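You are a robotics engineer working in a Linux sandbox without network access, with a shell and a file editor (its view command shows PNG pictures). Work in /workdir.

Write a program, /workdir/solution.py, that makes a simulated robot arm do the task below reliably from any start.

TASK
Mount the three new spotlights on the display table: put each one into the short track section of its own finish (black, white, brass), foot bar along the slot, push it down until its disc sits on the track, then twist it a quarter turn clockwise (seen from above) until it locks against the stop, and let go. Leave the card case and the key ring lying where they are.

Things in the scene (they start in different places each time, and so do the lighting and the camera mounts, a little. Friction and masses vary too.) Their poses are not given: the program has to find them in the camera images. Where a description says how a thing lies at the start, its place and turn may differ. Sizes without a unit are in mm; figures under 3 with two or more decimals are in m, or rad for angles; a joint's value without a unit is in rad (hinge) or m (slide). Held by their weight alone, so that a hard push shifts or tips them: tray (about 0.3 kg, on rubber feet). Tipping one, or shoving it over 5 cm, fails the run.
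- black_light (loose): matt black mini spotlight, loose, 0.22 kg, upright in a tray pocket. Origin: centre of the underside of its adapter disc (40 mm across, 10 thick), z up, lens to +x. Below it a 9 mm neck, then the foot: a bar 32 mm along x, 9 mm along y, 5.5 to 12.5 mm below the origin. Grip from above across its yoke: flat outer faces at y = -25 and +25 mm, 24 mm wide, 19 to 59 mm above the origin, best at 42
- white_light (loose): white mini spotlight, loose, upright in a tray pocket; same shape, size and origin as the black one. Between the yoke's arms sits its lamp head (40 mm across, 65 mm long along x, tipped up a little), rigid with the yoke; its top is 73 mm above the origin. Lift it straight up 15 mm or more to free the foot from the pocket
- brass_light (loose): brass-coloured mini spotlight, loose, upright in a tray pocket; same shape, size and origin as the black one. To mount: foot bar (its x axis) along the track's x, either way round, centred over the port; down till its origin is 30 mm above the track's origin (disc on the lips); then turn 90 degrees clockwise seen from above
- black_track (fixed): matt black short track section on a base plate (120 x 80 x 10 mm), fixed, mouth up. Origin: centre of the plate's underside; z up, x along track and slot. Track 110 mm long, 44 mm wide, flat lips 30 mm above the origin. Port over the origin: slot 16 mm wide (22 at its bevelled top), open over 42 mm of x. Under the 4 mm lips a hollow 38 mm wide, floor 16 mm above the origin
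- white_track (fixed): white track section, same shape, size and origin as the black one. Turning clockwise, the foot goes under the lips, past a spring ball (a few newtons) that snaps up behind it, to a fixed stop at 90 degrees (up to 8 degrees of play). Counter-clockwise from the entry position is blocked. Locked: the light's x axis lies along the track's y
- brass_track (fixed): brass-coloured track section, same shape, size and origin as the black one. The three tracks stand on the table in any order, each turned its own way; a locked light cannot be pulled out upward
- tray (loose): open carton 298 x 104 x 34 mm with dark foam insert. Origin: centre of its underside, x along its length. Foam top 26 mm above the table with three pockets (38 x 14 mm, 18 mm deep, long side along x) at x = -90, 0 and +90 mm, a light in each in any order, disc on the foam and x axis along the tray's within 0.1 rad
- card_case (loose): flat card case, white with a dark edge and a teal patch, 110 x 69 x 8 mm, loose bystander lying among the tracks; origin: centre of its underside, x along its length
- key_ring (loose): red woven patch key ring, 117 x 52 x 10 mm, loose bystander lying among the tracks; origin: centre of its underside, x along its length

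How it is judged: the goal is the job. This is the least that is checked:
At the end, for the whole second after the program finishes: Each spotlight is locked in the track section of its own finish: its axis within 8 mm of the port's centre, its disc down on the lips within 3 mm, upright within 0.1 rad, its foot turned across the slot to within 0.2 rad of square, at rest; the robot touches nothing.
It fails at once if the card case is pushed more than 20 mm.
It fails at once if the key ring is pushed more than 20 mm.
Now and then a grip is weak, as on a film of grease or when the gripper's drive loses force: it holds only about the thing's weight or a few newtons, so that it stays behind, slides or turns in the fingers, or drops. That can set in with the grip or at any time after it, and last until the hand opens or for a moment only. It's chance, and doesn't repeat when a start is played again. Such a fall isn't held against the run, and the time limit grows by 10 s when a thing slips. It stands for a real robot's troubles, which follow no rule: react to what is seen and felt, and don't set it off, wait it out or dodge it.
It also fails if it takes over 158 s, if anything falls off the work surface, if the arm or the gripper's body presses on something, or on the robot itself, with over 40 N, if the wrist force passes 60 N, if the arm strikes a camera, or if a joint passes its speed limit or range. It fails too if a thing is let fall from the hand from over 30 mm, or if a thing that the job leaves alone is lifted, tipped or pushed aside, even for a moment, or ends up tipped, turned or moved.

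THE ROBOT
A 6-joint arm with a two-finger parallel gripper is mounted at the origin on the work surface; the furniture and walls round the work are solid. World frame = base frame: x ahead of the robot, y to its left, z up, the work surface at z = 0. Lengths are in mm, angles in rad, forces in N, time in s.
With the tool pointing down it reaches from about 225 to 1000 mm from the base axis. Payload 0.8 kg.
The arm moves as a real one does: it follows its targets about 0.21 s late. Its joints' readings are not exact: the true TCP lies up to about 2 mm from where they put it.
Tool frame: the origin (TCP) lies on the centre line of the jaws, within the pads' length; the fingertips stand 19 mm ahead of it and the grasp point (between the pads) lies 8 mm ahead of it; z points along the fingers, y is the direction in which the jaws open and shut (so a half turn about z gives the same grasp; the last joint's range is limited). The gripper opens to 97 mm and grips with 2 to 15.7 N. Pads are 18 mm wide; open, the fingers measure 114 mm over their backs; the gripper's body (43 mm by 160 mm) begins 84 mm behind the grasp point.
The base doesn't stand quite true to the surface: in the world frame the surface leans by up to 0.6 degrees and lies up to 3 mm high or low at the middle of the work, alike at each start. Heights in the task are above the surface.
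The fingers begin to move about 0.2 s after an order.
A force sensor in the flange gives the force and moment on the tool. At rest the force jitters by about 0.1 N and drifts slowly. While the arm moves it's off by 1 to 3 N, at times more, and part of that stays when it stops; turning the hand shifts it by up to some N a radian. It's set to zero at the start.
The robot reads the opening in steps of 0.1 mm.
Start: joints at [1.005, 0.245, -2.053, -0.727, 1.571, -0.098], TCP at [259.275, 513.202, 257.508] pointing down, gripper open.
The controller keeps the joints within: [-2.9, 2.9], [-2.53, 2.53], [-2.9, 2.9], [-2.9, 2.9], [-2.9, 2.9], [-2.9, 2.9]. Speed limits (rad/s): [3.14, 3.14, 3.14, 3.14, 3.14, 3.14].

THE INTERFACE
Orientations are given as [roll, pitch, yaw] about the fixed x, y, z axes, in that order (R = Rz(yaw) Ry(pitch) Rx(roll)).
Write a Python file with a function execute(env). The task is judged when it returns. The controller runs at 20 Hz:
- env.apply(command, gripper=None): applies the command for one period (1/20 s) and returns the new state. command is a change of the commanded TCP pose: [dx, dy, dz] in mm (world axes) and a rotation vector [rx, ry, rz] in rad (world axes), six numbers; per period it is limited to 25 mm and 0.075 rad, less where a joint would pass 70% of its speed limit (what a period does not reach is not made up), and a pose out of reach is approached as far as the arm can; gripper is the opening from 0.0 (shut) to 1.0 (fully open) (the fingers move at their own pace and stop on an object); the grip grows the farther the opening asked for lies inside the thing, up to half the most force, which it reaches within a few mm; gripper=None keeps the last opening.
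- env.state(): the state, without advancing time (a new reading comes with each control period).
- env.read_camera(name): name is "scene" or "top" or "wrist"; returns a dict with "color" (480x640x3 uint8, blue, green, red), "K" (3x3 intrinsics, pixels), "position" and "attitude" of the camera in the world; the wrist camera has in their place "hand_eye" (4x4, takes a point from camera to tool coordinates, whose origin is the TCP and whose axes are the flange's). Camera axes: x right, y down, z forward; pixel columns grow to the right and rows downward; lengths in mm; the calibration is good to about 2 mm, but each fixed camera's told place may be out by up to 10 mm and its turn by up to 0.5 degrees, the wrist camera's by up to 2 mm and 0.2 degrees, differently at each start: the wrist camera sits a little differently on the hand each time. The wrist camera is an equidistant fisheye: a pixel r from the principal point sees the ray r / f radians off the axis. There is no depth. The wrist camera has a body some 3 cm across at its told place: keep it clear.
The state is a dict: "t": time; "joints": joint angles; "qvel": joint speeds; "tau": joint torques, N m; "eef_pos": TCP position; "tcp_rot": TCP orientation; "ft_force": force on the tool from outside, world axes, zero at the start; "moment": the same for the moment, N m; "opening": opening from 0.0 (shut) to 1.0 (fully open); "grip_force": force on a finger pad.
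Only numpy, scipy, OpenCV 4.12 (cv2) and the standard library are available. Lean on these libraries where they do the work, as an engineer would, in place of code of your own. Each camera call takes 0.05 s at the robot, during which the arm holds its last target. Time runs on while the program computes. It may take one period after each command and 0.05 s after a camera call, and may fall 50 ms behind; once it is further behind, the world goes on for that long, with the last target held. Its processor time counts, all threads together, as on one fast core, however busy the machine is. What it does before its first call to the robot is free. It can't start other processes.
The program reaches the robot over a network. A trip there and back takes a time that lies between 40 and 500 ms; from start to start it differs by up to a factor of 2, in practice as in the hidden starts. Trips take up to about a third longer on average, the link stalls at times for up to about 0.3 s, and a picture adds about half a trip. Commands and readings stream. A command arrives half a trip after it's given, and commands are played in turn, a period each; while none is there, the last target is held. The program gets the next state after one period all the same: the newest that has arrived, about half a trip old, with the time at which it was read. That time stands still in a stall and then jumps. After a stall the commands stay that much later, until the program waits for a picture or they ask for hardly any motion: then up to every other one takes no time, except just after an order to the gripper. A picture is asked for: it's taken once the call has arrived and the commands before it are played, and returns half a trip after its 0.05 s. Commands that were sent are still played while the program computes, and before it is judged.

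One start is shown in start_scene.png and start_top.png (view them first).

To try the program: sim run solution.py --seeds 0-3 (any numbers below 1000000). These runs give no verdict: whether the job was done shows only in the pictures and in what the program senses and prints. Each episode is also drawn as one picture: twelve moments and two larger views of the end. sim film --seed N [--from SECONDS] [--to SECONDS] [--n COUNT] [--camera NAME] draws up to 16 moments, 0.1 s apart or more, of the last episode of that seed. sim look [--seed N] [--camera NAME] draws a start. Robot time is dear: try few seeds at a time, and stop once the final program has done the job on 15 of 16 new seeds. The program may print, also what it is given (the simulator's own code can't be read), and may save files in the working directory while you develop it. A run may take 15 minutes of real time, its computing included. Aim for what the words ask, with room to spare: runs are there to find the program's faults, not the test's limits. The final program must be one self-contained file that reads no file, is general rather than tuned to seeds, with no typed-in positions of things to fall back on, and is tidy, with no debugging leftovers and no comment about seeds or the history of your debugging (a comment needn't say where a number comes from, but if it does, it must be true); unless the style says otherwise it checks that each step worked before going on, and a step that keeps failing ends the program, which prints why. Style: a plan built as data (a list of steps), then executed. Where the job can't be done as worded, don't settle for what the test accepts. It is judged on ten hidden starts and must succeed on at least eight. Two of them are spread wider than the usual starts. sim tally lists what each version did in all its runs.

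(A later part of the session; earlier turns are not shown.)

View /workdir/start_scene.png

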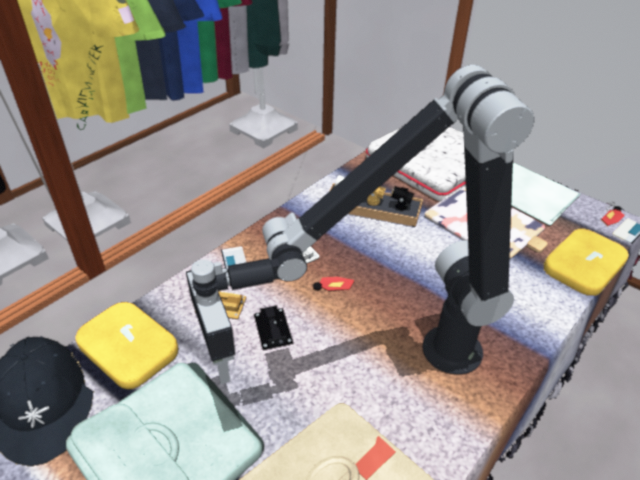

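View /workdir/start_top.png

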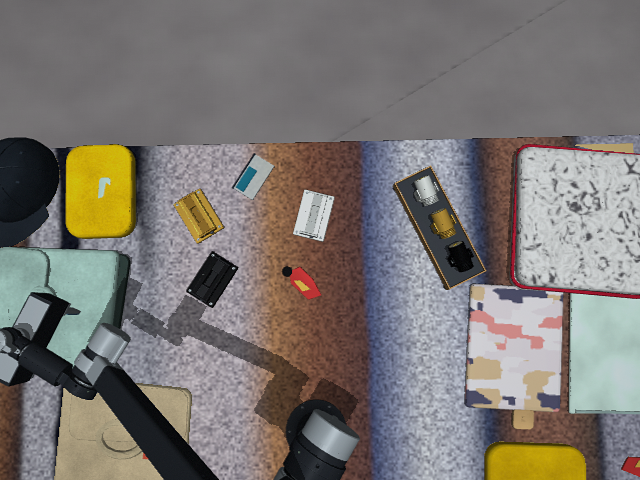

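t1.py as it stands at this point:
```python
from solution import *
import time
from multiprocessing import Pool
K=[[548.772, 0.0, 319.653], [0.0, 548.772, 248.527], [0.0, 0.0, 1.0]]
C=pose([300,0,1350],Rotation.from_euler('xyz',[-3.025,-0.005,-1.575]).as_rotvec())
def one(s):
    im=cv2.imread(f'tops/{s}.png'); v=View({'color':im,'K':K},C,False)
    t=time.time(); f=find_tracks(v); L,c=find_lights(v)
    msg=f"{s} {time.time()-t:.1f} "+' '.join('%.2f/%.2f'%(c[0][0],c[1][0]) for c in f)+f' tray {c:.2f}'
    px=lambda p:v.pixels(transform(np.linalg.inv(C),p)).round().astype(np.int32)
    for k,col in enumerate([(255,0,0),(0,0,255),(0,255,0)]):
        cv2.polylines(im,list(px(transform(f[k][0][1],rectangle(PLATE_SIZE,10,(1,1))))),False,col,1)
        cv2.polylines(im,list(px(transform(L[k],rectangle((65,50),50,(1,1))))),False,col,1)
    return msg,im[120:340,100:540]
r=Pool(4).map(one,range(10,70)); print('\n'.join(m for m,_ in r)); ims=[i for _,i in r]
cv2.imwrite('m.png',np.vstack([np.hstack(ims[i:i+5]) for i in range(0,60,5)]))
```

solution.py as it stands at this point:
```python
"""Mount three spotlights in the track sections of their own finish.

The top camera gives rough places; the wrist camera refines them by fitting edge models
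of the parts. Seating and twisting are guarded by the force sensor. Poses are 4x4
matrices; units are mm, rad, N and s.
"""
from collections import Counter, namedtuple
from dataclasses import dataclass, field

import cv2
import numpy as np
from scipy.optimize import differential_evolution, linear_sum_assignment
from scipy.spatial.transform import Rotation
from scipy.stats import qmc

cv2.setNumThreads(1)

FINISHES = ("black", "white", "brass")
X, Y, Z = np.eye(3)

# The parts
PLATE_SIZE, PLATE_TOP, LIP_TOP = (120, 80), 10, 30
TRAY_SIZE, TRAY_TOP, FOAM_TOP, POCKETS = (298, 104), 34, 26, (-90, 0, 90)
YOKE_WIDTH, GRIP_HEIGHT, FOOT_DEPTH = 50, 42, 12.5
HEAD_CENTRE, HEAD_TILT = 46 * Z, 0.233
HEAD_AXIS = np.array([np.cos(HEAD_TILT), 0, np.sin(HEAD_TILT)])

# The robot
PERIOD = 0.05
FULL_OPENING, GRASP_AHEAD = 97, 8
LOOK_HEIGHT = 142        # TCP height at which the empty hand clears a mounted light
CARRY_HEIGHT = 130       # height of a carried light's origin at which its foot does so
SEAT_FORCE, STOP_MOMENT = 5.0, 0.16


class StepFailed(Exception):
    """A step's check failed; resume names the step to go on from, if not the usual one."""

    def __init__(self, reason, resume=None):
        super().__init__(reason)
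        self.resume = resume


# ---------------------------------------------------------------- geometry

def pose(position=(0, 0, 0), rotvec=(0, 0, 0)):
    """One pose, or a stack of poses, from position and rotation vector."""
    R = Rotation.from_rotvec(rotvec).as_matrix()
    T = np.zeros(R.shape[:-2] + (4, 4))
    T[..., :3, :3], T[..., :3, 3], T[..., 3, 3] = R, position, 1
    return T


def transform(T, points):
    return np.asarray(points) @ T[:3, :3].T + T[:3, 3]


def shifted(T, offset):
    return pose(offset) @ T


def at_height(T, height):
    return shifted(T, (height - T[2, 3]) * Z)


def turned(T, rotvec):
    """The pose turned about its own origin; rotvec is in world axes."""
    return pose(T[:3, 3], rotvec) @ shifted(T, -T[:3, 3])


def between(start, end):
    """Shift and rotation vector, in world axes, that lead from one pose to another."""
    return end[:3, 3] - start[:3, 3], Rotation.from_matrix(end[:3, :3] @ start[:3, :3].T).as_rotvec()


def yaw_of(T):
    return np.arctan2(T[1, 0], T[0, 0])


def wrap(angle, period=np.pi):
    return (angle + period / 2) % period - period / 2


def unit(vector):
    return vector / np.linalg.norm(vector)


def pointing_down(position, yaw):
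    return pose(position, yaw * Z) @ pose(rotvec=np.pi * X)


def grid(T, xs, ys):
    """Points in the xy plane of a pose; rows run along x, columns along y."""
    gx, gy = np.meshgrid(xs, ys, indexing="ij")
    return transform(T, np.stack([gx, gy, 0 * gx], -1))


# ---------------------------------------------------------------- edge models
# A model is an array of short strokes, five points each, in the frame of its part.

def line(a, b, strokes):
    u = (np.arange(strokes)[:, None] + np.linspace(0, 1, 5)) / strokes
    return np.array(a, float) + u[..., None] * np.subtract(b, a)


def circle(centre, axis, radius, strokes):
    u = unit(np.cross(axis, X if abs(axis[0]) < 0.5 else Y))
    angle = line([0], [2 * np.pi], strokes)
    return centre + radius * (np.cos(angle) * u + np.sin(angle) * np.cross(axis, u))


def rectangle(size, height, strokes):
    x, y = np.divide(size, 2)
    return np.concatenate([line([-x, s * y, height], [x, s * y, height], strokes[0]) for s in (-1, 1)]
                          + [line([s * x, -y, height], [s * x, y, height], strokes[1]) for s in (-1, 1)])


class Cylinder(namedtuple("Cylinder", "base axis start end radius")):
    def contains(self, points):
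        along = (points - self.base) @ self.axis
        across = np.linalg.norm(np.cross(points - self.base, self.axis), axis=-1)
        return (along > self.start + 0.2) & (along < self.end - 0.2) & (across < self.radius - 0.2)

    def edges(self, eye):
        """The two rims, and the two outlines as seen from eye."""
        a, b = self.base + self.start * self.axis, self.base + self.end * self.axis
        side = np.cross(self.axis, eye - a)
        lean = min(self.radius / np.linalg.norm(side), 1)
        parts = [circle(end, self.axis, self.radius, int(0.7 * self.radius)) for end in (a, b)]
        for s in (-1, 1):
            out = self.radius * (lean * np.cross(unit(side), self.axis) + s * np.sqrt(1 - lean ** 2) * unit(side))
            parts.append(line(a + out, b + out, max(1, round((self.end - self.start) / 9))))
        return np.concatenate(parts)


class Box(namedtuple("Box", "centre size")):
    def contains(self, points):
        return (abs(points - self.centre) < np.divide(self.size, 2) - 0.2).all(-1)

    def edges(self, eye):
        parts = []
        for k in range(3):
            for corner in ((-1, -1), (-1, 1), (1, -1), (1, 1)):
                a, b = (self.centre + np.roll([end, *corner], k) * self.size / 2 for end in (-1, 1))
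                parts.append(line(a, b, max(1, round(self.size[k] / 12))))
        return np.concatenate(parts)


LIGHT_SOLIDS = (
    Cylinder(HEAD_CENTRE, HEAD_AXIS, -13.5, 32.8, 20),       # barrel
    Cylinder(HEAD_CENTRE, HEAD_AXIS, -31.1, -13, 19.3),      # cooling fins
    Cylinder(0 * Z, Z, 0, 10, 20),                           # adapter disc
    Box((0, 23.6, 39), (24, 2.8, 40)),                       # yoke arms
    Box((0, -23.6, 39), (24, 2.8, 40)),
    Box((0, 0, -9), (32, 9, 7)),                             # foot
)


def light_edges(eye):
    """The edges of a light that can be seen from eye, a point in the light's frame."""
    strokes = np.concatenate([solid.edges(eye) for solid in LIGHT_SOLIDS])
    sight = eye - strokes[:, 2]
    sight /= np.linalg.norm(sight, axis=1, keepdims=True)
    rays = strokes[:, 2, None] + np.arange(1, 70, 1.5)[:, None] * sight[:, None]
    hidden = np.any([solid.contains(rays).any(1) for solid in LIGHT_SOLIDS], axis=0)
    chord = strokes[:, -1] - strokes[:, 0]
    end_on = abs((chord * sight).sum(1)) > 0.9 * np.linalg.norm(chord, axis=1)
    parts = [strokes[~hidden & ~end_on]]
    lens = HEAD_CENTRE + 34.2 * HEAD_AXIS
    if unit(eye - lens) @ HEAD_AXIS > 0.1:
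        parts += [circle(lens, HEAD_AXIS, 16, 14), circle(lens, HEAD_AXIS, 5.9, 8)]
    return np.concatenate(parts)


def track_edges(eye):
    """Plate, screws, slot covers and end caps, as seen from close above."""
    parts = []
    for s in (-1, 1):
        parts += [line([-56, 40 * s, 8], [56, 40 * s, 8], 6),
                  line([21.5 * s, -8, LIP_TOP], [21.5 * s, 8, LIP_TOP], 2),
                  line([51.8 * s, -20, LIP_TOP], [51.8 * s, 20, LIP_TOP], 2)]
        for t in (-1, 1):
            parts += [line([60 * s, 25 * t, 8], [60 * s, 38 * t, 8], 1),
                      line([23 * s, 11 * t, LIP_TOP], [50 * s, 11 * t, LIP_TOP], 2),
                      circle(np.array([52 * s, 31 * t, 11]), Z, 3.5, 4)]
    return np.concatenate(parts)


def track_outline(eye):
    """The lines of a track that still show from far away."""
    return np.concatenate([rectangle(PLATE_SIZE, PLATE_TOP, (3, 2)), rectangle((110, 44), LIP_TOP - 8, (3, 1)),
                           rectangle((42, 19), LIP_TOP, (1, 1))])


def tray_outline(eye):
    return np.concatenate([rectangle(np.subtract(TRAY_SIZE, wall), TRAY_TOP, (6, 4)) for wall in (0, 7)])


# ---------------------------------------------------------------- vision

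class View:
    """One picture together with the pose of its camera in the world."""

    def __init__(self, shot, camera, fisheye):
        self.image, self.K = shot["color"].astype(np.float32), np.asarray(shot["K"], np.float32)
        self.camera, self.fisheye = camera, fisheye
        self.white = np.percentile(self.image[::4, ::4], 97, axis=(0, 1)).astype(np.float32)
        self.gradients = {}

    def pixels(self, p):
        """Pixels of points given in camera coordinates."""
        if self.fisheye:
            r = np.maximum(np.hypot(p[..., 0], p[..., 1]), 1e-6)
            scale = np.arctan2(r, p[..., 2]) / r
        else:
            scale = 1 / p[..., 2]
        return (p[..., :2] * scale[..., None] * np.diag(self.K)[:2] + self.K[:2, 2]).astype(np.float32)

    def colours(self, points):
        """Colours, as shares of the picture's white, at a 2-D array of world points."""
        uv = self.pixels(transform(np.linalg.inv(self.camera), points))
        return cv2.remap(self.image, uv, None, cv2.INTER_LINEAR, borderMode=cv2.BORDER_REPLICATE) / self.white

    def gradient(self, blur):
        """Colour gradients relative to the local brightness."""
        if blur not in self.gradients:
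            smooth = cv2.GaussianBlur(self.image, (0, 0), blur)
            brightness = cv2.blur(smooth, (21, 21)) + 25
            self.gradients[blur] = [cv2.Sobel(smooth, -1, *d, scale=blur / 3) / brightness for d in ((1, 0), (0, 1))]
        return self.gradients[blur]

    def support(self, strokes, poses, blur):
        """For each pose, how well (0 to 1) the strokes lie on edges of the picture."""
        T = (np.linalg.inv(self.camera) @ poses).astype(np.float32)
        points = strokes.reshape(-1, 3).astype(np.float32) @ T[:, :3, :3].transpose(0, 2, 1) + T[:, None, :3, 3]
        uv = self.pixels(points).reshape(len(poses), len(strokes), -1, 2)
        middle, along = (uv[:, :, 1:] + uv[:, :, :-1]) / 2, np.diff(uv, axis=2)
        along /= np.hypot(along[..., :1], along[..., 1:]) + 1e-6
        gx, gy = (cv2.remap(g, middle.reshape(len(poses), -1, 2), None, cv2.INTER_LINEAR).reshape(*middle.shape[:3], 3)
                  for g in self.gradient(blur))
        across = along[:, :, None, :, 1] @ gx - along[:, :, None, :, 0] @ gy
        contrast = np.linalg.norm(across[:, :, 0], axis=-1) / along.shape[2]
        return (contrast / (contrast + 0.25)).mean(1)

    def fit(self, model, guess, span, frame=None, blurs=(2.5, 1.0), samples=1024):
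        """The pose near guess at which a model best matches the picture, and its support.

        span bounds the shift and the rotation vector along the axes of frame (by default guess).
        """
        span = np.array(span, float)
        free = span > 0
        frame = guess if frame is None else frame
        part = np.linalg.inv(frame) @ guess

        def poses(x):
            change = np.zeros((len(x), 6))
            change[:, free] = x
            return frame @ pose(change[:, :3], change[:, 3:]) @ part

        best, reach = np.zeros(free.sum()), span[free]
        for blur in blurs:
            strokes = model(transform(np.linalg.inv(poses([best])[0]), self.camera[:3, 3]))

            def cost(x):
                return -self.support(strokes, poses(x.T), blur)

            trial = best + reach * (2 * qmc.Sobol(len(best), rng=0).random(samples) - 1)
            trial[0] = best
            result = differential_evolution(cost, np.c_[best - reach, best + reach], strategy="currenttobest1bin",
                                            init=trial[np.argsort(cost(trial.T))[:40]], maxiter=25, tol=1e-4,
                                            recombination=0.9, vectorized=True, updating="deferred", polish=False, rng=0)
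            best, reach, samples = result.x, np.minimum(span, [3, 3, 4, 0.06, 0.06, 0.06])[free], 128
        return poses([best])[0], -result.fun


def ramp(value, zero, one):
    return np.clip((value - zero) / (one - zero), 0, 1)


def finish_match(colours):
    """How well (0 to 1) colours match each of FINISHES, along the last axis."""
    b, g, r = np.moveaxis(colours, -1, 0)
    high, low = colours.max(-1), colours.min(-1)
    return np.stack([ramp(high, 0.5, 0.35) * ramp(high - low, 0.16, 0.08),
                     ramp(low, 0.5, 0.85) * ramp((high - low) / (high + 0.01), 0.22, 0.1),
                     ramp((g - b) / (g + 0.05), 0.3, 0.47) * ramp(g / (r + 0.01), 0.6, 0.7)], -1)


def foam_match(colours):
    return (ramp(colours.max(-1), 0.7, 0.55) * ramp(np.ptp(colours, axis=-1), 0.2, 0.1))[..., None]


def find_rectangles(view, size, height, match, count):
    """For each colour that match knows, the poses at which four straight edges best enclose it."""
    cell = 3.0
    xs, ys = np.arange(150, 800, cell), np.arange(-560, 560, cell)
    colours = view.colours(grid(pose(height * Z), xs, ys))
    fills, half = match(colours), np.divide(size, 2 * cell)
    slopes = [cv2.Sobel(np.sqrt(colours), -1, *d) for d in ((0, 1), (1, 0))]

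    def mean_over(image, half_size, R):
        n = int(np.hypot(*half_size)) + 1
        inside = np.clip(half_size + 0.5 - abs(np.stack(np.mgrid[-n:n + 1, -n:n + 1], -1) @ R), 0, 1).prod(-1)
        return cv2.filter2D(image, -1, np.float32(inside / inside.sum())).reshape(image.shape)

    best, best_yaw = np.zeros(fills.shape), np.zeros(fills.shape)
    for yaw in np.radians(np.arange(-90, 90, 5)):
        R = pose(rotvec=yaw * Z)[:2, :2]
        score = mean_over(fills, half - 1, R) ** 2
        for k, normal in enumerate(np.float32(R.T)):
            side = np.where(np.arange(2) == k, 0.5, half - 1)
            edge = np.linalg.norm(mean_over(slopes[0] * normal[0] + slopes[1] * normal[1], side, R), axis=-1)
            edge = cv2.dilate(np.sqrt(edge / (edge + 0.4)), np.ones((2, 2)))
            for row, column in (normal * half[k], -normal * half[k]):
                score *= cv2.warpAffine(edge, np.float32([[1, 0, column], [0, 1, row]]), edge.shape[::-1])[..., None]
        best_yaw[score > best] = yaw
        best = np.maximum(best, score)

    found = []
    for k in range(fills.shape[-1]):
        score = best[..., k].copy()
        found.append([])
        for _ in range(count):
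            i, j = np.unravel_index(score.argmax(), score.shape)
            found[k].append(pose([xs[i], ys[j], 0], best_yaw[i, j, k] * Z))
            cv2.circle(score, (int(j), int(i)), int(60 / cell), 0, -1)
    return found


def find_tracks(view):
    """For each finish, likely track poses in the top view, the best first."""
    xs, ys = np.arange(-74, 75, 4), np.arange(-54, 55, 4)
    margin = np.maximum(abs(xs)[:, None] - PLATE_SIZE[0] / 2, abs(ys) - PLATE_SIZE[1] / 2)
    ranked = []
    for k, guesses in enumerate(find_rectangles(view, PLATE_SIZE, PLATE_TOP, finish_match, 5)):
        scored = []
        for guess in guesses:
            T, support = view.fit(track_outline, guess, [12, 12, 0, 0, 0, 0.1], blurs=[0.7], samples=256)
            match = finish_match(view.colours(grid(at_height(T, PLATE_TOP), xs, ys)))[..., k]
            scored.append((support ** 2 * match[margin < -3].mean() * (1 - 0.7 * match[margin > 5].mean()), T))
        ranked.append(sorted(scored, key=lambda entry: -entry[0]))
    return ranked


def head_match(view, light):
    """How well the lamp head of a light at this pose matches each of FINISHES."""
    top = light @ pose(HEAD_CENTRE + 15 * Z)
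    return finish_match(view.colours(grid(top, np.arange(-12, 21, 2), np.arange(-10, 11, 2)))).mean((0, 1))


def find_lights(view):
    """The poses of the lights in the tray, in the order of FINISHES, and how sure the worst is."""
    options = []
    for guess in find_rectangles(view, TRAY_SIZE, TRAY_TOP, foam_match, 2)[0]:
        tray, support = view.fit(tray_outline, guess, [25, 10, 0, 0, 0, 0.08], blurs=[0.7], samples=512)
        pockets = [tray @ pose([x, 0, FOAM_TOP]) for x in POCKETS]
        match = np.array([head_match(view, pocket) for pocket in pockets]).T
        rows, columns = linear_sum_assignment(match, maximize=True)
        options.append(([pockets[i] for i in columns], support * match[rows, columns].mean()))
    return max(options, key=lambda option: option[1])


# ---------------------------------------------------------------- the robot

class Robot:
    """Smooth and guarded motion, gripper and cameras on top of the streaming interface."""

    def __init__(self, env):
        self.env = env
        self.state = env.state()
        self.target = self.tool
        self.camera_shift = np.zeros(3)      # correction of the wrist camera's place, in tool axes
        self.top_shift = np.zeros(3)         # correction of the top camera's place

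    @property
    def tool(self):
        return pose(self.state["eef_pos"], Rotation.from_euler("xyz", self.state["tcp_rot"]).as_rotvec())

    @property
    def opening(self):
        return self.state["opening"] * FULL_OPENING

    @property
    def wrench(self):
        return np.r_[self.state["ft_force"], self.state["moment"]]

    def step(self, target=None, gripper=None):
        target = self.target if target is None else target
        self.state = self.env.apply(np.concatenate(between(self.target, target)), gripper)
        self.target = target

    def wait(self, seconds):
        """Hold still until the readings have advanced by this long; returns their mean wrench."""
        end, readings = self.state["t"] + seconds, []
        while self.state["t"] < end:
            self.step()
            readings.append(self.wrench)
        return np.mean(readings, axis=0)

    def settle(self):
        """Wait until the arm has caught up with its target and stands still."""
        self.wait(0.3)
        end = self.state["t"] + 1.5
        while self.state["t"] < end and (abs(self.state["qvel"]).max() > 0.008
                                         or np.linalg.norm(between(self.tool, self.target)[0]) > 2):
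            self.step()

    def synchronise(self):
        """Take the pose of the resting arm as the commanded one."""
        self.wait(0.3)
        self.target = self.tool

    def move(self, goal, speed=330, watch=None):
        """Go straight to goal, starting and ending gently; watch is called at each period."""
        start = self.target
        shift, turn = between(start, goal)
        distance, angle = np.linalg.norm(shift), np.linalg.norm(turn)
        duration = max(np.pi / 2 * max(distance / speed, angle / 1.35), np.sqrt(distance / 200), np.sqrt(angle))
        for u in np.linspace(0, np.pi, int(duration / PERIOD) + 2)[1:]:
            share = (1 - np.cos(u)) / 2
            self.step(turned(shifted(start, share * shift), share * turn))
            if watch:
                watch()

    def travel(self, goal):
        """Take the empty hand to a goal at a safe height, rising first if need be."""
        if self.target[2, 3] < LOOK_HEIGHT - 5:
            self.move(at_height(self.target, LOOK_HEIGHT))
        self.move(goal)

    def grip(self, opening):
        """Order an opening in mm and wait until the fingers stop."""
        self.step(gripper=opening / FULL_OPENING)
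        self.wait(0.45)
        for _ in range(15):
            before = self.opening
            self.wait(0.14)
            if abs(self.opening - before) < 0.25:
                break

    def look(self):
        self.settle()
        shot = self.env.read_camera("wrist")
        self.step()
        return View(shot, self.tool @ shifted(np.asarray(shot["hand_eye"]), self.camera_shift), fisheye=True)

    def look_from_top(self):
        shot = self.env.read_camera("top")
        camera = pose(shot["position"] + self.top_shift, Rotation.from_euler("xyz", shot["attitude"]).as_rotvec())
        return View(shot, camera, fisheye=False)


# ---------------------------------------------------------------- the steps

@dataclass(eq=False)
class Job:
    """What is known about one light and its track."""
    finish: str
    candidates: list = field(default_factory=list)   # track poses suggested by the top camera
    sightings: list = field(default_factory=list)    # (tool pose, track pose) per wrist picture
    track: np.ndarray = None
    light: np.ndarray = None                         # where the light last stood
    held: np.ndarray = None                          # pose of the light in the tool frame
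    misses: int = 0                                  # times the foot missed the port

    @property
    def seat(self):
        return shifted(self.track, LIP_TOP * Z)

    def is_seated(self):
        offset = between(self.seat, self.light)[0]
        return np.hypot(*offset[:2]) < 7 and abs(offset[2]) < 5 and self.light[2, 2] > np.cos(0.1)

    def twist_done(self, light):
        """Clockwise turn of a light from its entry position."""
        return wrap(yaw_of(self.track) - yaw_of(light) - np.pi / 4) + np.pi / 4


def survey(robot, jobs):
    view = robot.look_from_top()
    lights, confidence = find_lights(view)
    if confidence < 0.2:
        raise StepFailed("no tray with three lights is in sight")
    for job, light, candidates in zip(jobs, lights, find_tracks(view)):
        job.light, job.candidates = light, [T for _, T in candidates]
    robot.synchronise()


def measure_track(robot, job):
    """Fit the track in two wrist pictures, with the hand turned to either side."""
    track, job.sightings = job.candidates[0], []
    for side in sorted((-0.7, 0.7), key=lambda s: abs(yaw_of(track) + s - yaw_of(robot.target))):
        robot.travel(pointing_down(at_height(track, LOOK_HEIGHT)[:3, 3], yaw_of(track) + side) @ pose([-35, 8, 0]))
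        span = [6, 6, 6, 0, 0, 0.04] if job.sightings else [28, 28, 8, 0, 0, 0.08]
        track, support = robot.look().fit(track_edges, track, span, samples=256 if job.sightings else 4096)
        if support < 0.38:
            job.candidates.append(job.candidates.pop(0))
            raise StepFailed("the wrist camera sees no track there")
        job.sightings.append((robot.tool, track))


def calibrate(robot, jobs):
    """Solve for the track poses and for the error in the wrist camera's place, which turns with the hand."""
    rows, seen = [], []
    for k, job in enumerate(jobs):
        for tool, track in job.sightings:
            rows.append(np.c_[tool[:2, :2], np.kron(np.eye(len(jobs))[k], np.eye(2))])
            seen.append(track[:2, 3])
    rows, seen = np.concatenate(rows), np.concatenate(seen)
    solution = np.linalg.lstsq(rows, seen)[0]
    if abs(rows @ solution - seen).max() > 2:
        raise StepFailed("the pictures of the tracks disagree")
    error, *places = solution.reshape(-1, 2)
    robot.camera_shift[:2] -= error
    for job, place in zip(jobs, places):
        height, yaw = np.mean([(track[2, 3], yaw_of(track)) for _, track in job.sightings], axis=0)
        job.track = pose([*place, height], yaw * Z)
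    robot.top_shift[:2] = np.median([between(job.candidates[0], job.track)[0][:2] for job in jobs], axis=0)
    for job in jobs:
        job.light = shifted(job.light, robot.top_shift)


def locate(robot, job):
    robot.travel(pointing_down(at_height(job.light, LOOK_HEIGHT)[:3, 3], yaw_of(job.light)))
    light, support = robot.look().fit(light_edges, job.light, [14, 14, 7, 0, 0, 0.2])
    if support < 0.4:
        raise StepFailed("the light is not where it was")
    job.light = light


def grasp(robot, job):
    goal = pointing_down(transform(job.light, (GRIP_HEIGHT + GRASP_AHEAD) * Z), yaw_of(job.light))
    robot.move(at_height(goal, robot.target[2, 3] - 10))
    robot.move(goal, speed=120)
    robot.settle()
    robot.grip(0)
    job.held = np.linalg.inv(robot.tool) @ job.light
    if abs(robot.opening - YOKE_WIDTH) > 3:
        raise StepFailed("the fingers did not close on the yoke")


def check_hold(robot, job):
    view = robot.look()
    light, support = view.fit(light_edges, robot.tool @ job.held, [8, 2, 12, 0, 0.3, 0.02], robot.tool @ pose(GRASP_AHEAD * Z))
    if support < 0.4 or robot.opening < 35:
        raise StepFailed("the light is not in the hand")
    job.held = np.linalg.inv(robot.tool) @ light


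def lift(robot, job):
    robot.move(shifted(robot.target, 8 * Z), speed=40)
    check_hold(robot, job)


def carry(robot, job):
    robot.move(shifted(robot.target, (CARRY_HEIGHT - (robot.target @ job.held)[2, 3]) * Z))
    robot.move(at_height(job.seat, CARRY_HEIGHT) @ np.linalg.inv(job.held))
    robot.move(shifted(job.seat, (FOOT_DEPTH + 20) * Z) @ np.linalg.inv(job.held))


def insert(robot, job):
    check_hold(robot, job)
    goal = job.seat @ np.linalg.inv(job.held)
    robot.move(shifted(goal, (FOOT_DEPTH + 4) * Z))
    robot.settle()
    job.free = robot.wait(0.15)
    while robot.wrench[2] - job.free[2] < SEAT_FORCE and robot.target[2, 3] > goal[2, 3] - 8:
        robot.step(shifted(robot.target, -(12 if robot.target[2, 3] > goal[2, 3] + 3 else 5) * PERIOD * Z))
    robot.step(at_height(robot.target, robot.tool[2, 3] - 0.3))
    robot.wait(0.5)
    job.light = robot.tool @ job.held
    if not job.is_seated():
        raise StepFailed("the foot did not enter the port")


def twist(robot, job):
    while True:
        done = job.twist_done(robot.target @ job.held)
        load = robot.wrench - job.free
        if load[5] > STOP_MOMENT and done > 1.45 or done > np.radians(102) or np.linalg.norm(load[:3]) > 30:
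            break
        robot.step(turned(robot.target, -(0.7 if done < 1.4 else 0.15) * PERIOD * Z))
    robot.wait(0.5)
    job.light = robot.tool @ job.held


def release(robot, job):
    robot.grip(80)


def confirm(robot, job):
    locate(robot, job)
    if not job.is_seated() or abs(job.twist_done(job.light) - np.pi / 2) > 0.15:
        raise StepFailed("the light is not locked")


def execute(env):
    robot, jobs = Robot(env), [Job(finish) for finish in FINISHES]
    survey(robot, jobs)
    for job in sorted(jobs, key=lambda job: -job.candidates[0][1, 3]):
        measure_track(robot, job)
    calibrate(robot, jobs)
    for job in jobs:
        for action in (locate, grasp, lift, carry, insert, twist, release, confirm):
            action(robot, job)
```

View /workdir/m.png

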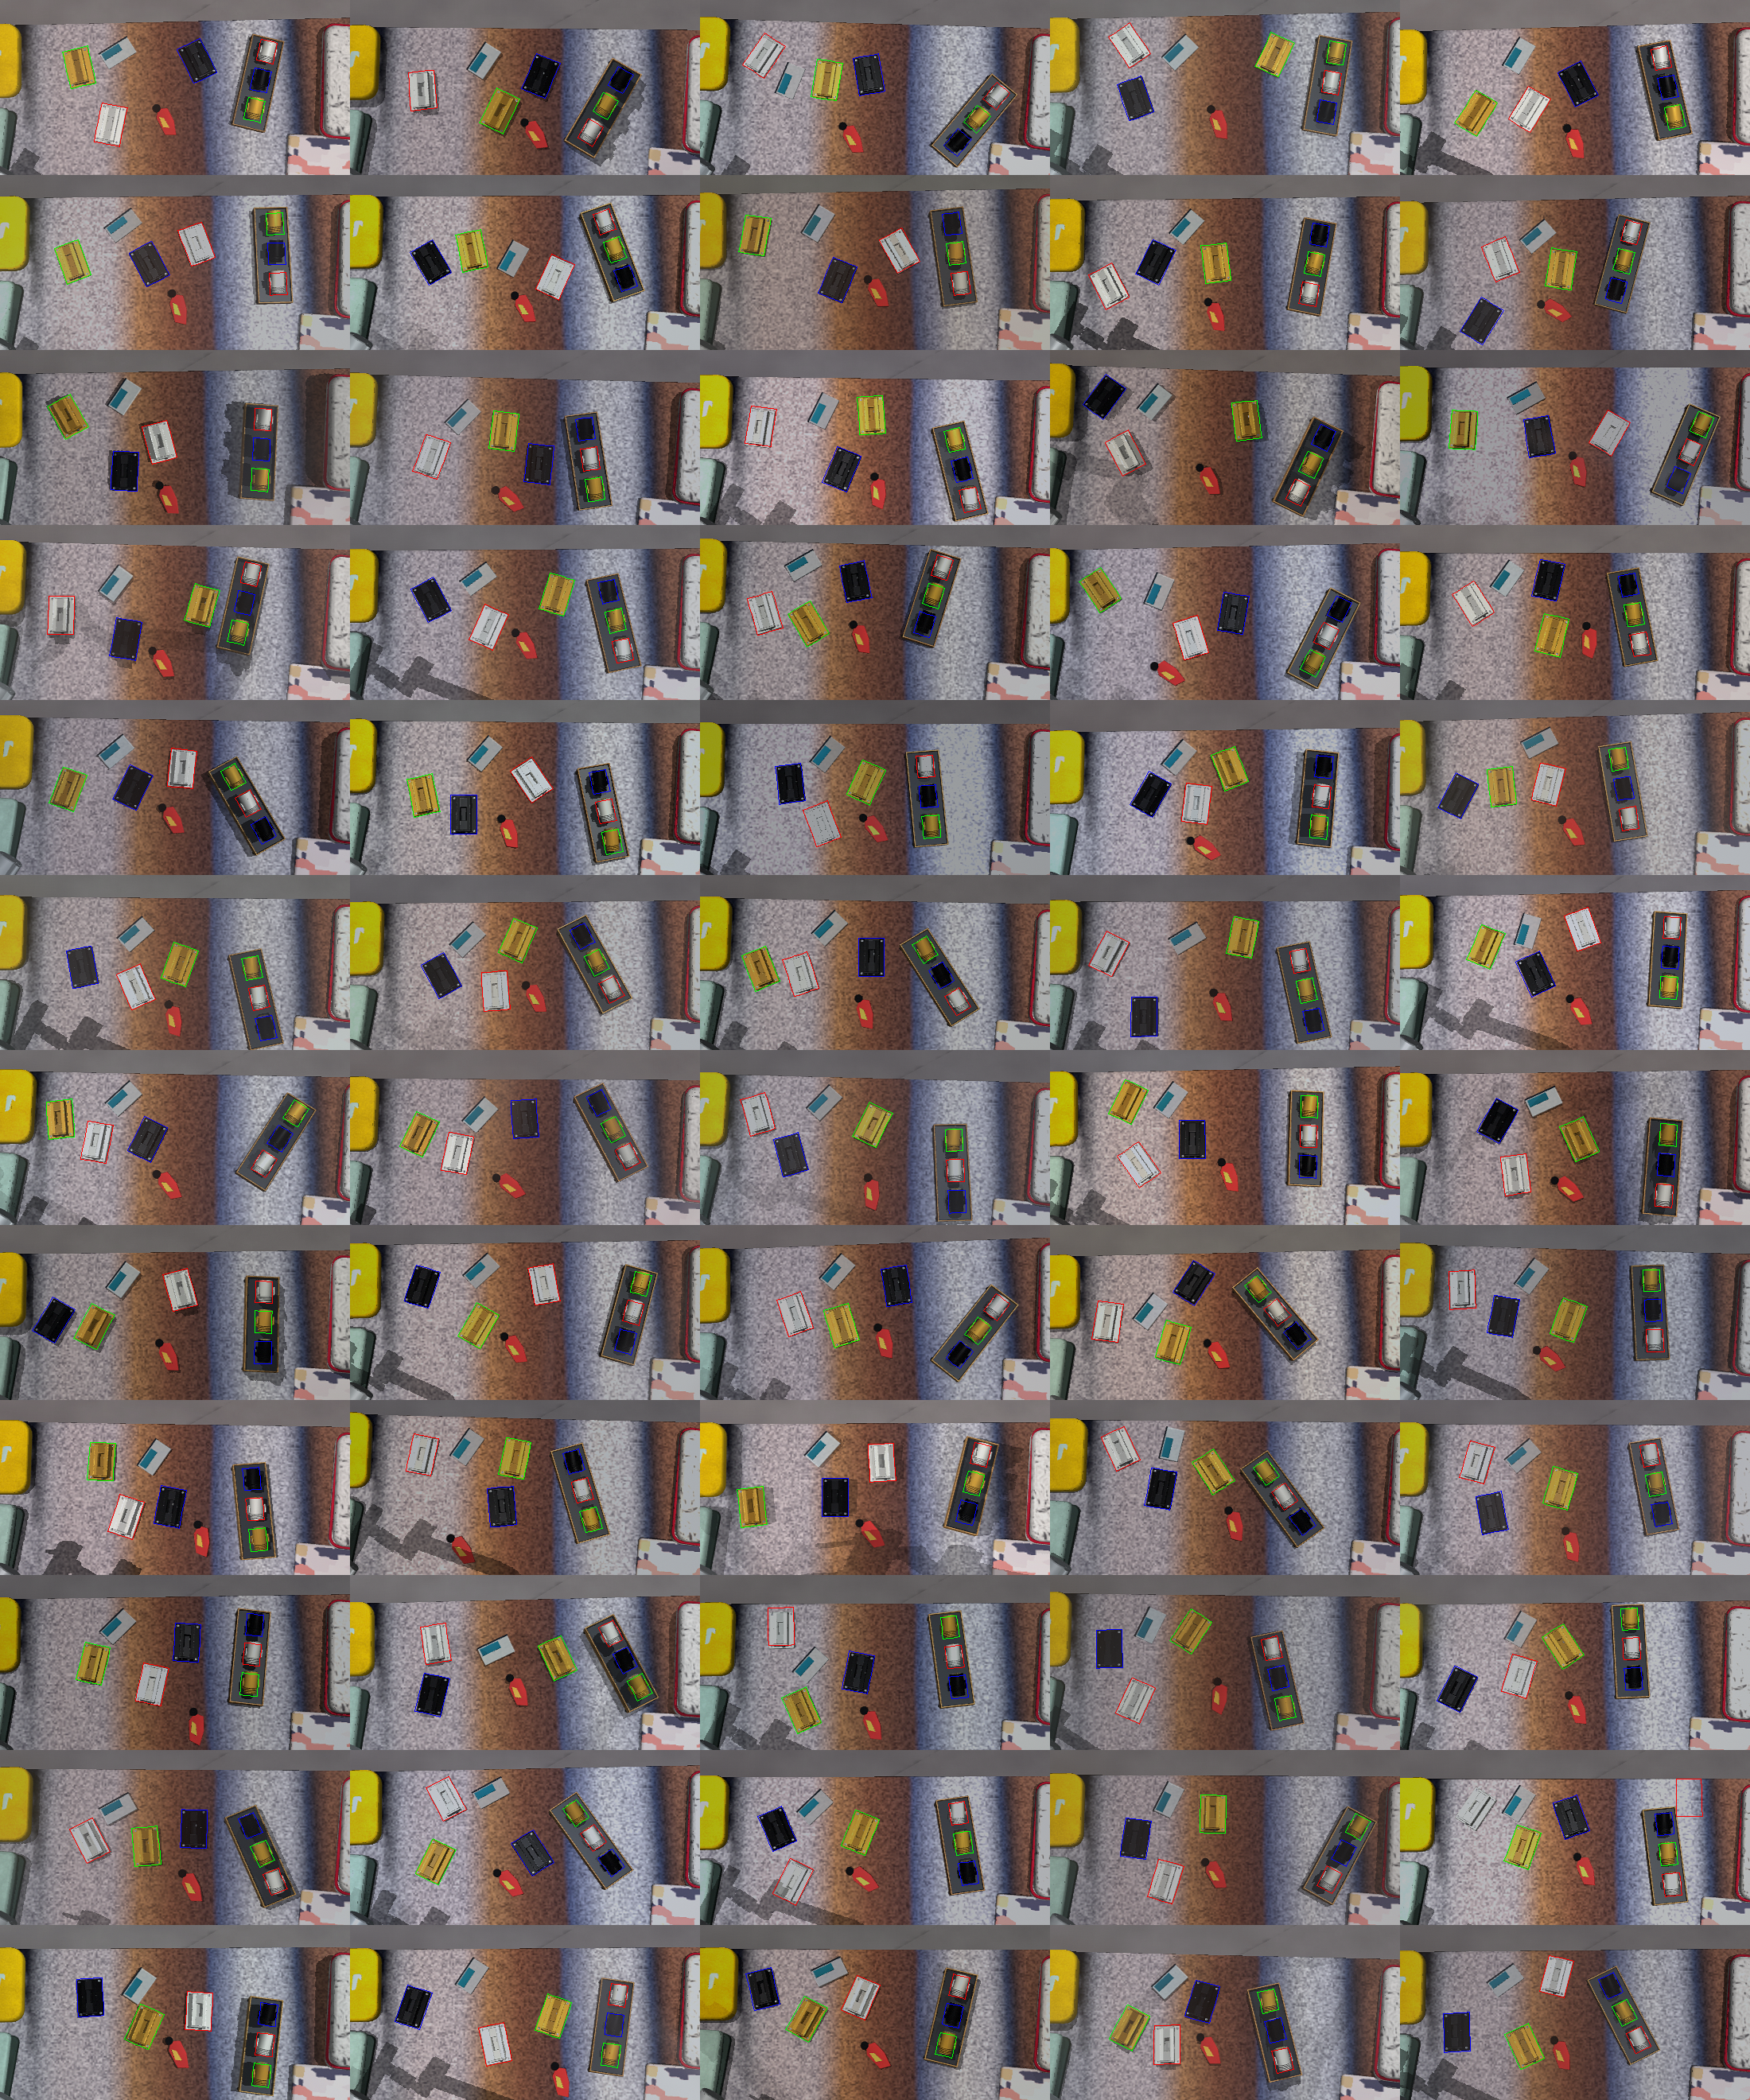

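```bash
cd /workdir; python3 - <<'E'
s=open('solution.py').read()
s=s.replace('''def track_outline(eye):
    """The lines of a track that still show from far away."""
    return np.concatenate([rectangle(PLATE_SIZE, PLATE_TOP, (3, 2)), rectangle((110, 44), LIP_TOP - 8, (3, 1)),
                           rectangle((42, 19), LIP_TOP, (1, 1))])
''','''TRACK_OUTLINES = (rectangle(PLATE_SIZE, PLATE_TOP, (3, 2)),      # plate
                  rectangle((110, 44), LIP_TOP - 8, (3, 1)),     # body
                  rectangle((42, 19), LIP_TOP, (1, 1)))          # port


def track_outline(eye):
    """The lines of a track that still show from far away."""
    return np.concatenate(TRACK_OUTLINES)
''')
s=s.replace('''            T, support = view.fit(track_outline, guess, [12, 12, 0, 0, 0, 0.1], blurs=[0.7], samples=256)
''','''            T, _ = view.fit(track_outline, guess, [16, 16, 0, 0, 0, 0.12], blurs=[0.7], samples=1024)
            support = np.prod([view.support(strokes, T[None], 0.7) for strokes in TRACK_OUTLINES])
''').replace("support ** 2 * match[margin < -3].mean() * (1 - 0.7 *","support * match[margin < -3].mean() ** 2 * (1 - 0.4 *").replace("finish_match, 5)","finish_match, 6)")
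open('solution.py','w').write(s)
E
sed -i "s/%.2f\/%.2f'%(c\[0\]\[0\],c\[1\]\[0\])/%.1f'%(c[0][0]\/c[1][0])/" t1.py
OPENBLAS_NUM_THREADS=1 python3 t1.py | paste - - - 
cat > dbg.py <<'E'

# ---- development logging
import pickle as _p, time as _t
np.set_printoptions(suppress=True,linewidth=170,precision=3)
_L={'trace':[],'fits':[],'marks':[]}; _R=[None]
def _v(T): return np.r_[T[:3,3].round(1),Rotation.from_matrix(T[:3,:3]).as_euler('xyz').round(3)]
_step=Robot.step
def _s(self,*a,**k):
    _R[0]=self; _step(self,*a,**k); _L['trace'].append((self.state,self.target))
Robot.step=_s
_vi=View.__init__
def _vi2(self,shot,*a,**k): _vi(self,shot,*a,**k); self.shot=shot
View.__init__=_vi2
_fit=View.fit
def _f(self,model,guess,span,*a,**k):
    t=_t.process_time(); T,s=_fit(self,model,guess,span,*a,**k)
    _L['fits'].append((self.shot,self.camera,self.fisheye,model.__name__,guess,T,s,_R[0].tool if _R[0] else None,_L['marks'][-1]))
    if self.fisheye and len(k.get('blurs',[1,2]))>1: _M.append('fit %.2f'%s)
    return T,s
View.fit=_f; _M=[]
def _wrap(f):
    def g(robot,job,*a,**k):
        _L['marks'].append((robot.state['t'],f.__name__,getattr(job,'finish','')))
        n=len(_L['trace'])
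        try: return f(robot,job,*a,**k)
        finally:
            m=''
            if isinstance(job,Job):
                if f.__name__=='measure_track': m=[_v(t) for _,t in job.sightings]
                elif f.__name__ in('lift','aim','grasp','insert') and job.held is not None: m='held %s op %.1f gf %.1f'%(_v(pose(rotvec=np.pi*X)@job.held),robot.opening,robot.state['grip_force'])
                if f.__name__ in('insert','twist','confirm'): m+=' rel %s'%_v(np.linalg.inv(job.seat)@job.light)
                if f.__name__ in('locate','search'): m=_v(job.light)
            elif f.__name__=='calibrate': m=(robot.camera_shift,robot.top_shift)
            if f.__name__ in _SHOW: print('%.1f'%robot.state['t'],f.__name__,getattr(job,'finish',''),*_M,m)
            _M.clear()
    g.__name__=f.__name__
    return g
_SHOW='calibrate measure_track locate lift aim insert twist confirm search'.split()
for _n in 'survey measure_track calibrate locate grasp lift carry aim insert twist release confirm search'.split():
    if _n in globals(): globals()[_n]=_wrap(globals()[_n])
_ex=execute
def execute(env):
    try: _ex(env)
    finally:
        n='d/r_%d.pkl'%(int(_L['fits'][0][0]['position'][0]*1000)); print(n); _p.dump(_L,open(n,'wb'))
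E
cat solution.py dbg.py > dev.py; sim run dev.py --seeds 0,1
```

```text
10 3.1 3.2 4.8 8.2 tray 0.64	11 3.0 3.9 4.1 8.4 tray 0.69	12 3.0 4.4 4.1 6.2 tray 0.65
13 2.9 5.2 3.7 13.4 tray 0.61	14 3.1 1.9 10.0 9.1 tray 0.71	15 3.0 3.3 11.7 9.7 tray 0.65
16 3.0 3.0 4.1 7.4 tray 0.70	17 3.1 4.6 11.9 20.1 tray 0.64	18 3.1 2.9 9.4 7.7 tray 0.68
19 2.9 3.0 3.4 7.8 tray 0.63	20 3.0 5.0 18.7 23.5 tray 0.46	21 3.0 4.1 2.0 11.7 tray 0.65
22 3.1 7.0 4.6 6.9 tray 0.67	23 2.9 3.3 6.7 13.0 tray 0.63	24 2.9 10.2 4.4 15.2 tray 0.65
25 3.0 2.0 10.3 17.2 tray 0.58	26 3.0 2.6 10.5 5.7 tray 0.65	27 3.0 2.0 4.9 9.1 tray 0.68
28 3.2 5.3 13.0 14.4 tray 0.65	29 2.9 2.7 3.1 6.5 tray 0.68	30 3.0 1.7 14.2 11.5 tray 0.64
31 3.0 5.8 8.2 10.6 tray 0.69	32 3.0 7.3 2.3 8.1 tray 0.69	33 3.0 3.2 13.1 14.4 tray 0.71
34 3.0 8.9 16.3 12.9 tray 0.62	35 3.0 5.7 10.4 12.0 tray 0.65	36 3.1 2.0 6.1 7.1 tray 0.65
37 3.1 6.3 2.3 10.8 tray 0.67	38 3.0 6.5 3.2 11.2 tray 0.68	39 3.0 2.9 7.3 11.2 tray 0.69
40 3.1 4.5 3.7 10.2 tray 0.62	41 2.9 1.5 8.4 11.4 tray 0.53	42 3.0 8.4 5.0 14.5 tray 0.61
43 3.0 3.5 1.8 6.6 tray 0.68	44 2.9 4.2 10.1 12.3 tray 0.69	45 2.9 6.9 13.5 11.7 tray 0.64
46 3.0 5.1 10.2 6.3 tray 0.67	47 3.0 3.6 4.3 7.4 tray 0.64	48 3.0 8.1 5.2 7.7 tray 0.65
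49 3.0 3.0 5.1 10.4 tray 0.67	50 3.0 3.7 10.5 11.3 tray 0.64	51 3.0 2.8 2.9 8.6 tray 0.69
52 3.0 2.9 14.2 12.9 tray 0.64	53 2.9 6.1 8.1 9.9 tray 0.67	54 3.0 7.5 1.8 7.3 tray 0.63
55 3.0 2.4 8.7 10.4 tray 0.68	56 2.9 4.9 4.6 13.2 tray 0.62	57 3.0 4.1 2.3 8.5 tray 0.69
58 3.0 1.8 5.2 11.0 tray 0.63	59 2.9 6.7 4.2 17.9 tray 0.69	60 3.1 3.3 4.8 10.9 tray 0.66
61 2.8 6.4 3.8 13.3 tray 0.68	62 3.0 6.2 2.2 6.6 tray 0.70	63 3.0 4.2 5.7 12.2 tray 0.57
64 3.0 4.4 1.0 7.9 tray 0.69	65 2.8 1.7 13.5 13.0 tray 0.68	66 3.0 7.5 6.6 4.6 tray 0.66
67 3.0 4.0 13.2 16.2 tray 0.67	68 3.1 3.6 12.6 7.8 tray 0.62	69 2.8 3.1 15.0 6.2 tray 0.62
seed 0: ran (88.51 s, 4.29 s of it while the program computed)
  peaks (forces smoothed over 0.04 s; joint_speed as a share of its limit): {'wrist_N': 18.37, 'joint_speed': 0.68}
  printed:
    8.3 measure_track brass fit 0.66 fit 0.64 [array([576.1  , 364.5  ,  -3.3  ,   0.   ,   0.   ,   0.214]), array([573.   , 363.7  ,  -3.1  ,   0.   ,   0.   ,   0.215])]
    13.0 measure_track black fit 0.75 fit 0.76 [array([418.5  , 213.   ,  -3.2  ,   0.   ,   0.   ,  -0.573]), array([416.3  , 215.   ,  -3.2  ,   0.   ,   0.   ,  -0.572])]
    17.8 measure_track white fit 0.48 fit 0.50 [array([503.3  ,  47.9  ,  -0.8  ,   0.   ,   0.   ,   0.126]), array([506.1 ,  48.8 ,   1.1 ,   0.  ,   0.  ,   0.13])]
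    17.8 calibrate  (array([-0.056, -2.325,  0.   ]), array([-5.274, -1.698,  0.   ]))
    20.1 locate black fit 0.62 [ 413.9   -288.3     28.6      0.       0.       0.074]
    23.7 lift black fit 0.63 held [ -1.      0.1   -50.1     0.      0.016  -0.   ] op 50.2 gf 7.8
    32.6 insert black fit 0.66 held [ -1.     -0.    -51.      0.      0.012  -0.002] op 50.2 gf 7.9 rel [ 1.3    2.     1.7    0.006 -0.006 -0.   ]
    37.1 twist black  rel [-0.4   -0.1   -0.     0.001 -0.003 -1.732]
    40.0 locate black fit 0.61 [418.4   215.9    28.3     0.     -0.003  -2.237]
    40.0 confirm black  rel [-0.2    0.4    1.5    0.    -0.003 -1.665]
    43.7 locate white fit 0.60 [ 324.6  -292.7    30.4     0.      0.     -0.01]
    47.4 lift white fit 0.56 held [ -2.6     0.1   -51.7     0.      0.035  -0.011] op 50.2 gf 7.8
    55.6 insert white fit 0.55 held [ -3.6    -0.1   -51.7    -0.      0.048  -0.01 ] op 50.2 gf 7.8 rel [ 1.6    0.6   -0.2    0.001 -0.006  0.   ]
    60.4 twist white  rel [-0.    -1.9   -2.6   -0.002  0.    -1.74 ]
    63.3 locate white fit 0.47 [505.     47.2    31.3    -0.002   0.     -1.53 ]
    63.3 confirm white  rel [ 0.2   -2.9    1.2   -0.002  0.    -1.658]
    66.2 locate brass fit 0.60 [ 504.5   -283.6     29.3      0.       0.       0.008]
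    69.8 lift brass fit 0.58 held [ -2.8     0.    -51.7     0.      0.037  -0.01 ] op 50.2 gf 7.8
    79.2 insert brass fit 0.58 held [ -1.6    -0.    -51.6     0.      0.009  -0.001] op 50.2 gf 7.8 rel [ 1.8    0.7    0.2    0.001 -0.007 -0.   ]
    84.2 twist brass  rel [-0.     0.2   -2.3   -0.004 -0.001 -1.769]
    87.1 locate brass fit 0.59 [574.    366.9    27.4    -0.004  -0.001  -1.451]
    87.1 confirm brass  rel [ 0.2    1.1    0.6   -0.004 -0.001 -1.666]
    d/r_302587.pkl
seed 1: ran (85.08 s, 4.17 s of it while the program computed)
  peaks (forces smoothed over 0.04 s; joint_speed as a share of its limit): {'wrist_N': 17.12, 'joint_speed': 0.5}
  printed:
    8.0 measure_track black fit 0.71 fit 0.72 [array([540.9  , 360.9  ,  -4.8  ,   0.   ,   0.   ,  -0.271]), array([539.8  , 361.   ,  -5.1  ,   0.   ,   0.   ,  -0.271])]
    12.6 measure_track brass fit 0.62 fit 0.60 [array([495.7  , 225.2  ,  -1.9  ,   0.   ,   0.   ,   0.556]), array([496.   , 226.1  ,  -1.8  ,   0.   ,   0.   ,   0.557])]
    17.9 measure_track white fit 0.49 fit 0.52 [array([ 546.   , -160.5  ,    0.1  ,    0.   ,    0.   ,    0.264]), array([ 545.5 , -160.7 ,   -0.1 ,    0.  ,    0.  ,    0.26])]
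    17.9 calibrate  (array([-0.188, -0.605,  0.   ]), array([  9.145, -11.848,   0.   ]))
    19.8 locate black fit 0.55 [ 407.4   -296.3     28.5      0.       0.      -0.265]
    23.4 lift black fit 0.58 held [ -0.7     0.2   -50.     -0.      0.011   0.002] op 50.2 gf 7.8
    32.7 insert black fit 0.60 held [ -0.8     0.2   -50.6    -0.      0.011   0.001] op 50.2 gf 7.8 rel [ 0.     0.3   -0.6   -0.001 -0.    -0.   ]
    37.6 twist black  rel [ 0.6    0.9    2.1    0.    -0.001 -1.785]
    39.9 locate black fit 0.53 [540.5   362.2    26.5     0.     -0.001  -1.928]
    39.9 confirm black  rel [-0.     0.8    1.5    0.    -0.001 -1.657]
    44.1 locate white fit 0.62 [ 582.2   -342.5     28.6      0.       0.      -0.257]
    47.6 lift white fit 0.61 held [ -1.3     0.4   -51.5    -0.      0.012  -0.003] op 50.2 gf 7.8
    54.6 insert white fit 0.48 held [ -1.5     0.4   -51.7    -0.      0.013  -0.001] op 50.2 gf 7.8 rel [ 1.6   -0.3    1.    -0.003 -0.006  0.   ]
    59.2 twist white  rel [ 0.6    0.7   -0.2    0.    -0.004 -1.744]
    61.6 locate white fit 0.51 [ 546.3   -160.5     32.6     -0.      -0.004   -1.406]
    61.6 confirm white  rel [ 0.7   -0.5    2.6   -0.    -0.004 -1.668]
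    64.1 locate brass fit 0.61 [ 494.8   -319.2     28.8      0.       0.      -0.272]
    67.7 lift brass fit 0.59 held [ -1.      0.3   -50.8    -0.      0.016   0.001] op 50.2 gf 7.8
    76.5 insert brass fit 0.58 held [ -1.1     0.3   -51.4    -0.      0.012   0.001] op 50.2 gf 7.8 rel [ 1.9   -0.2    0.2   -0.002 -0.007 -0.   ]
    81.2 twist brass  rel [ 0.3    1.1   -2.     0.    -0.002 -1.743]
    83.6 locate brass fit 0.53 [496.    226.3    29.      0.     -0.002  -1.104]
    83.6 confirm brass  rel [ 0.6   -0.1    0.8    0.    -0.002 -1.66 ]
    d/r_297359.pkl
seed 0 drawn, picture: /workdir/pics/film_6_0.png
seed 1 drawn, picture: /workdir/pics/film_6_1.png
2 run
```

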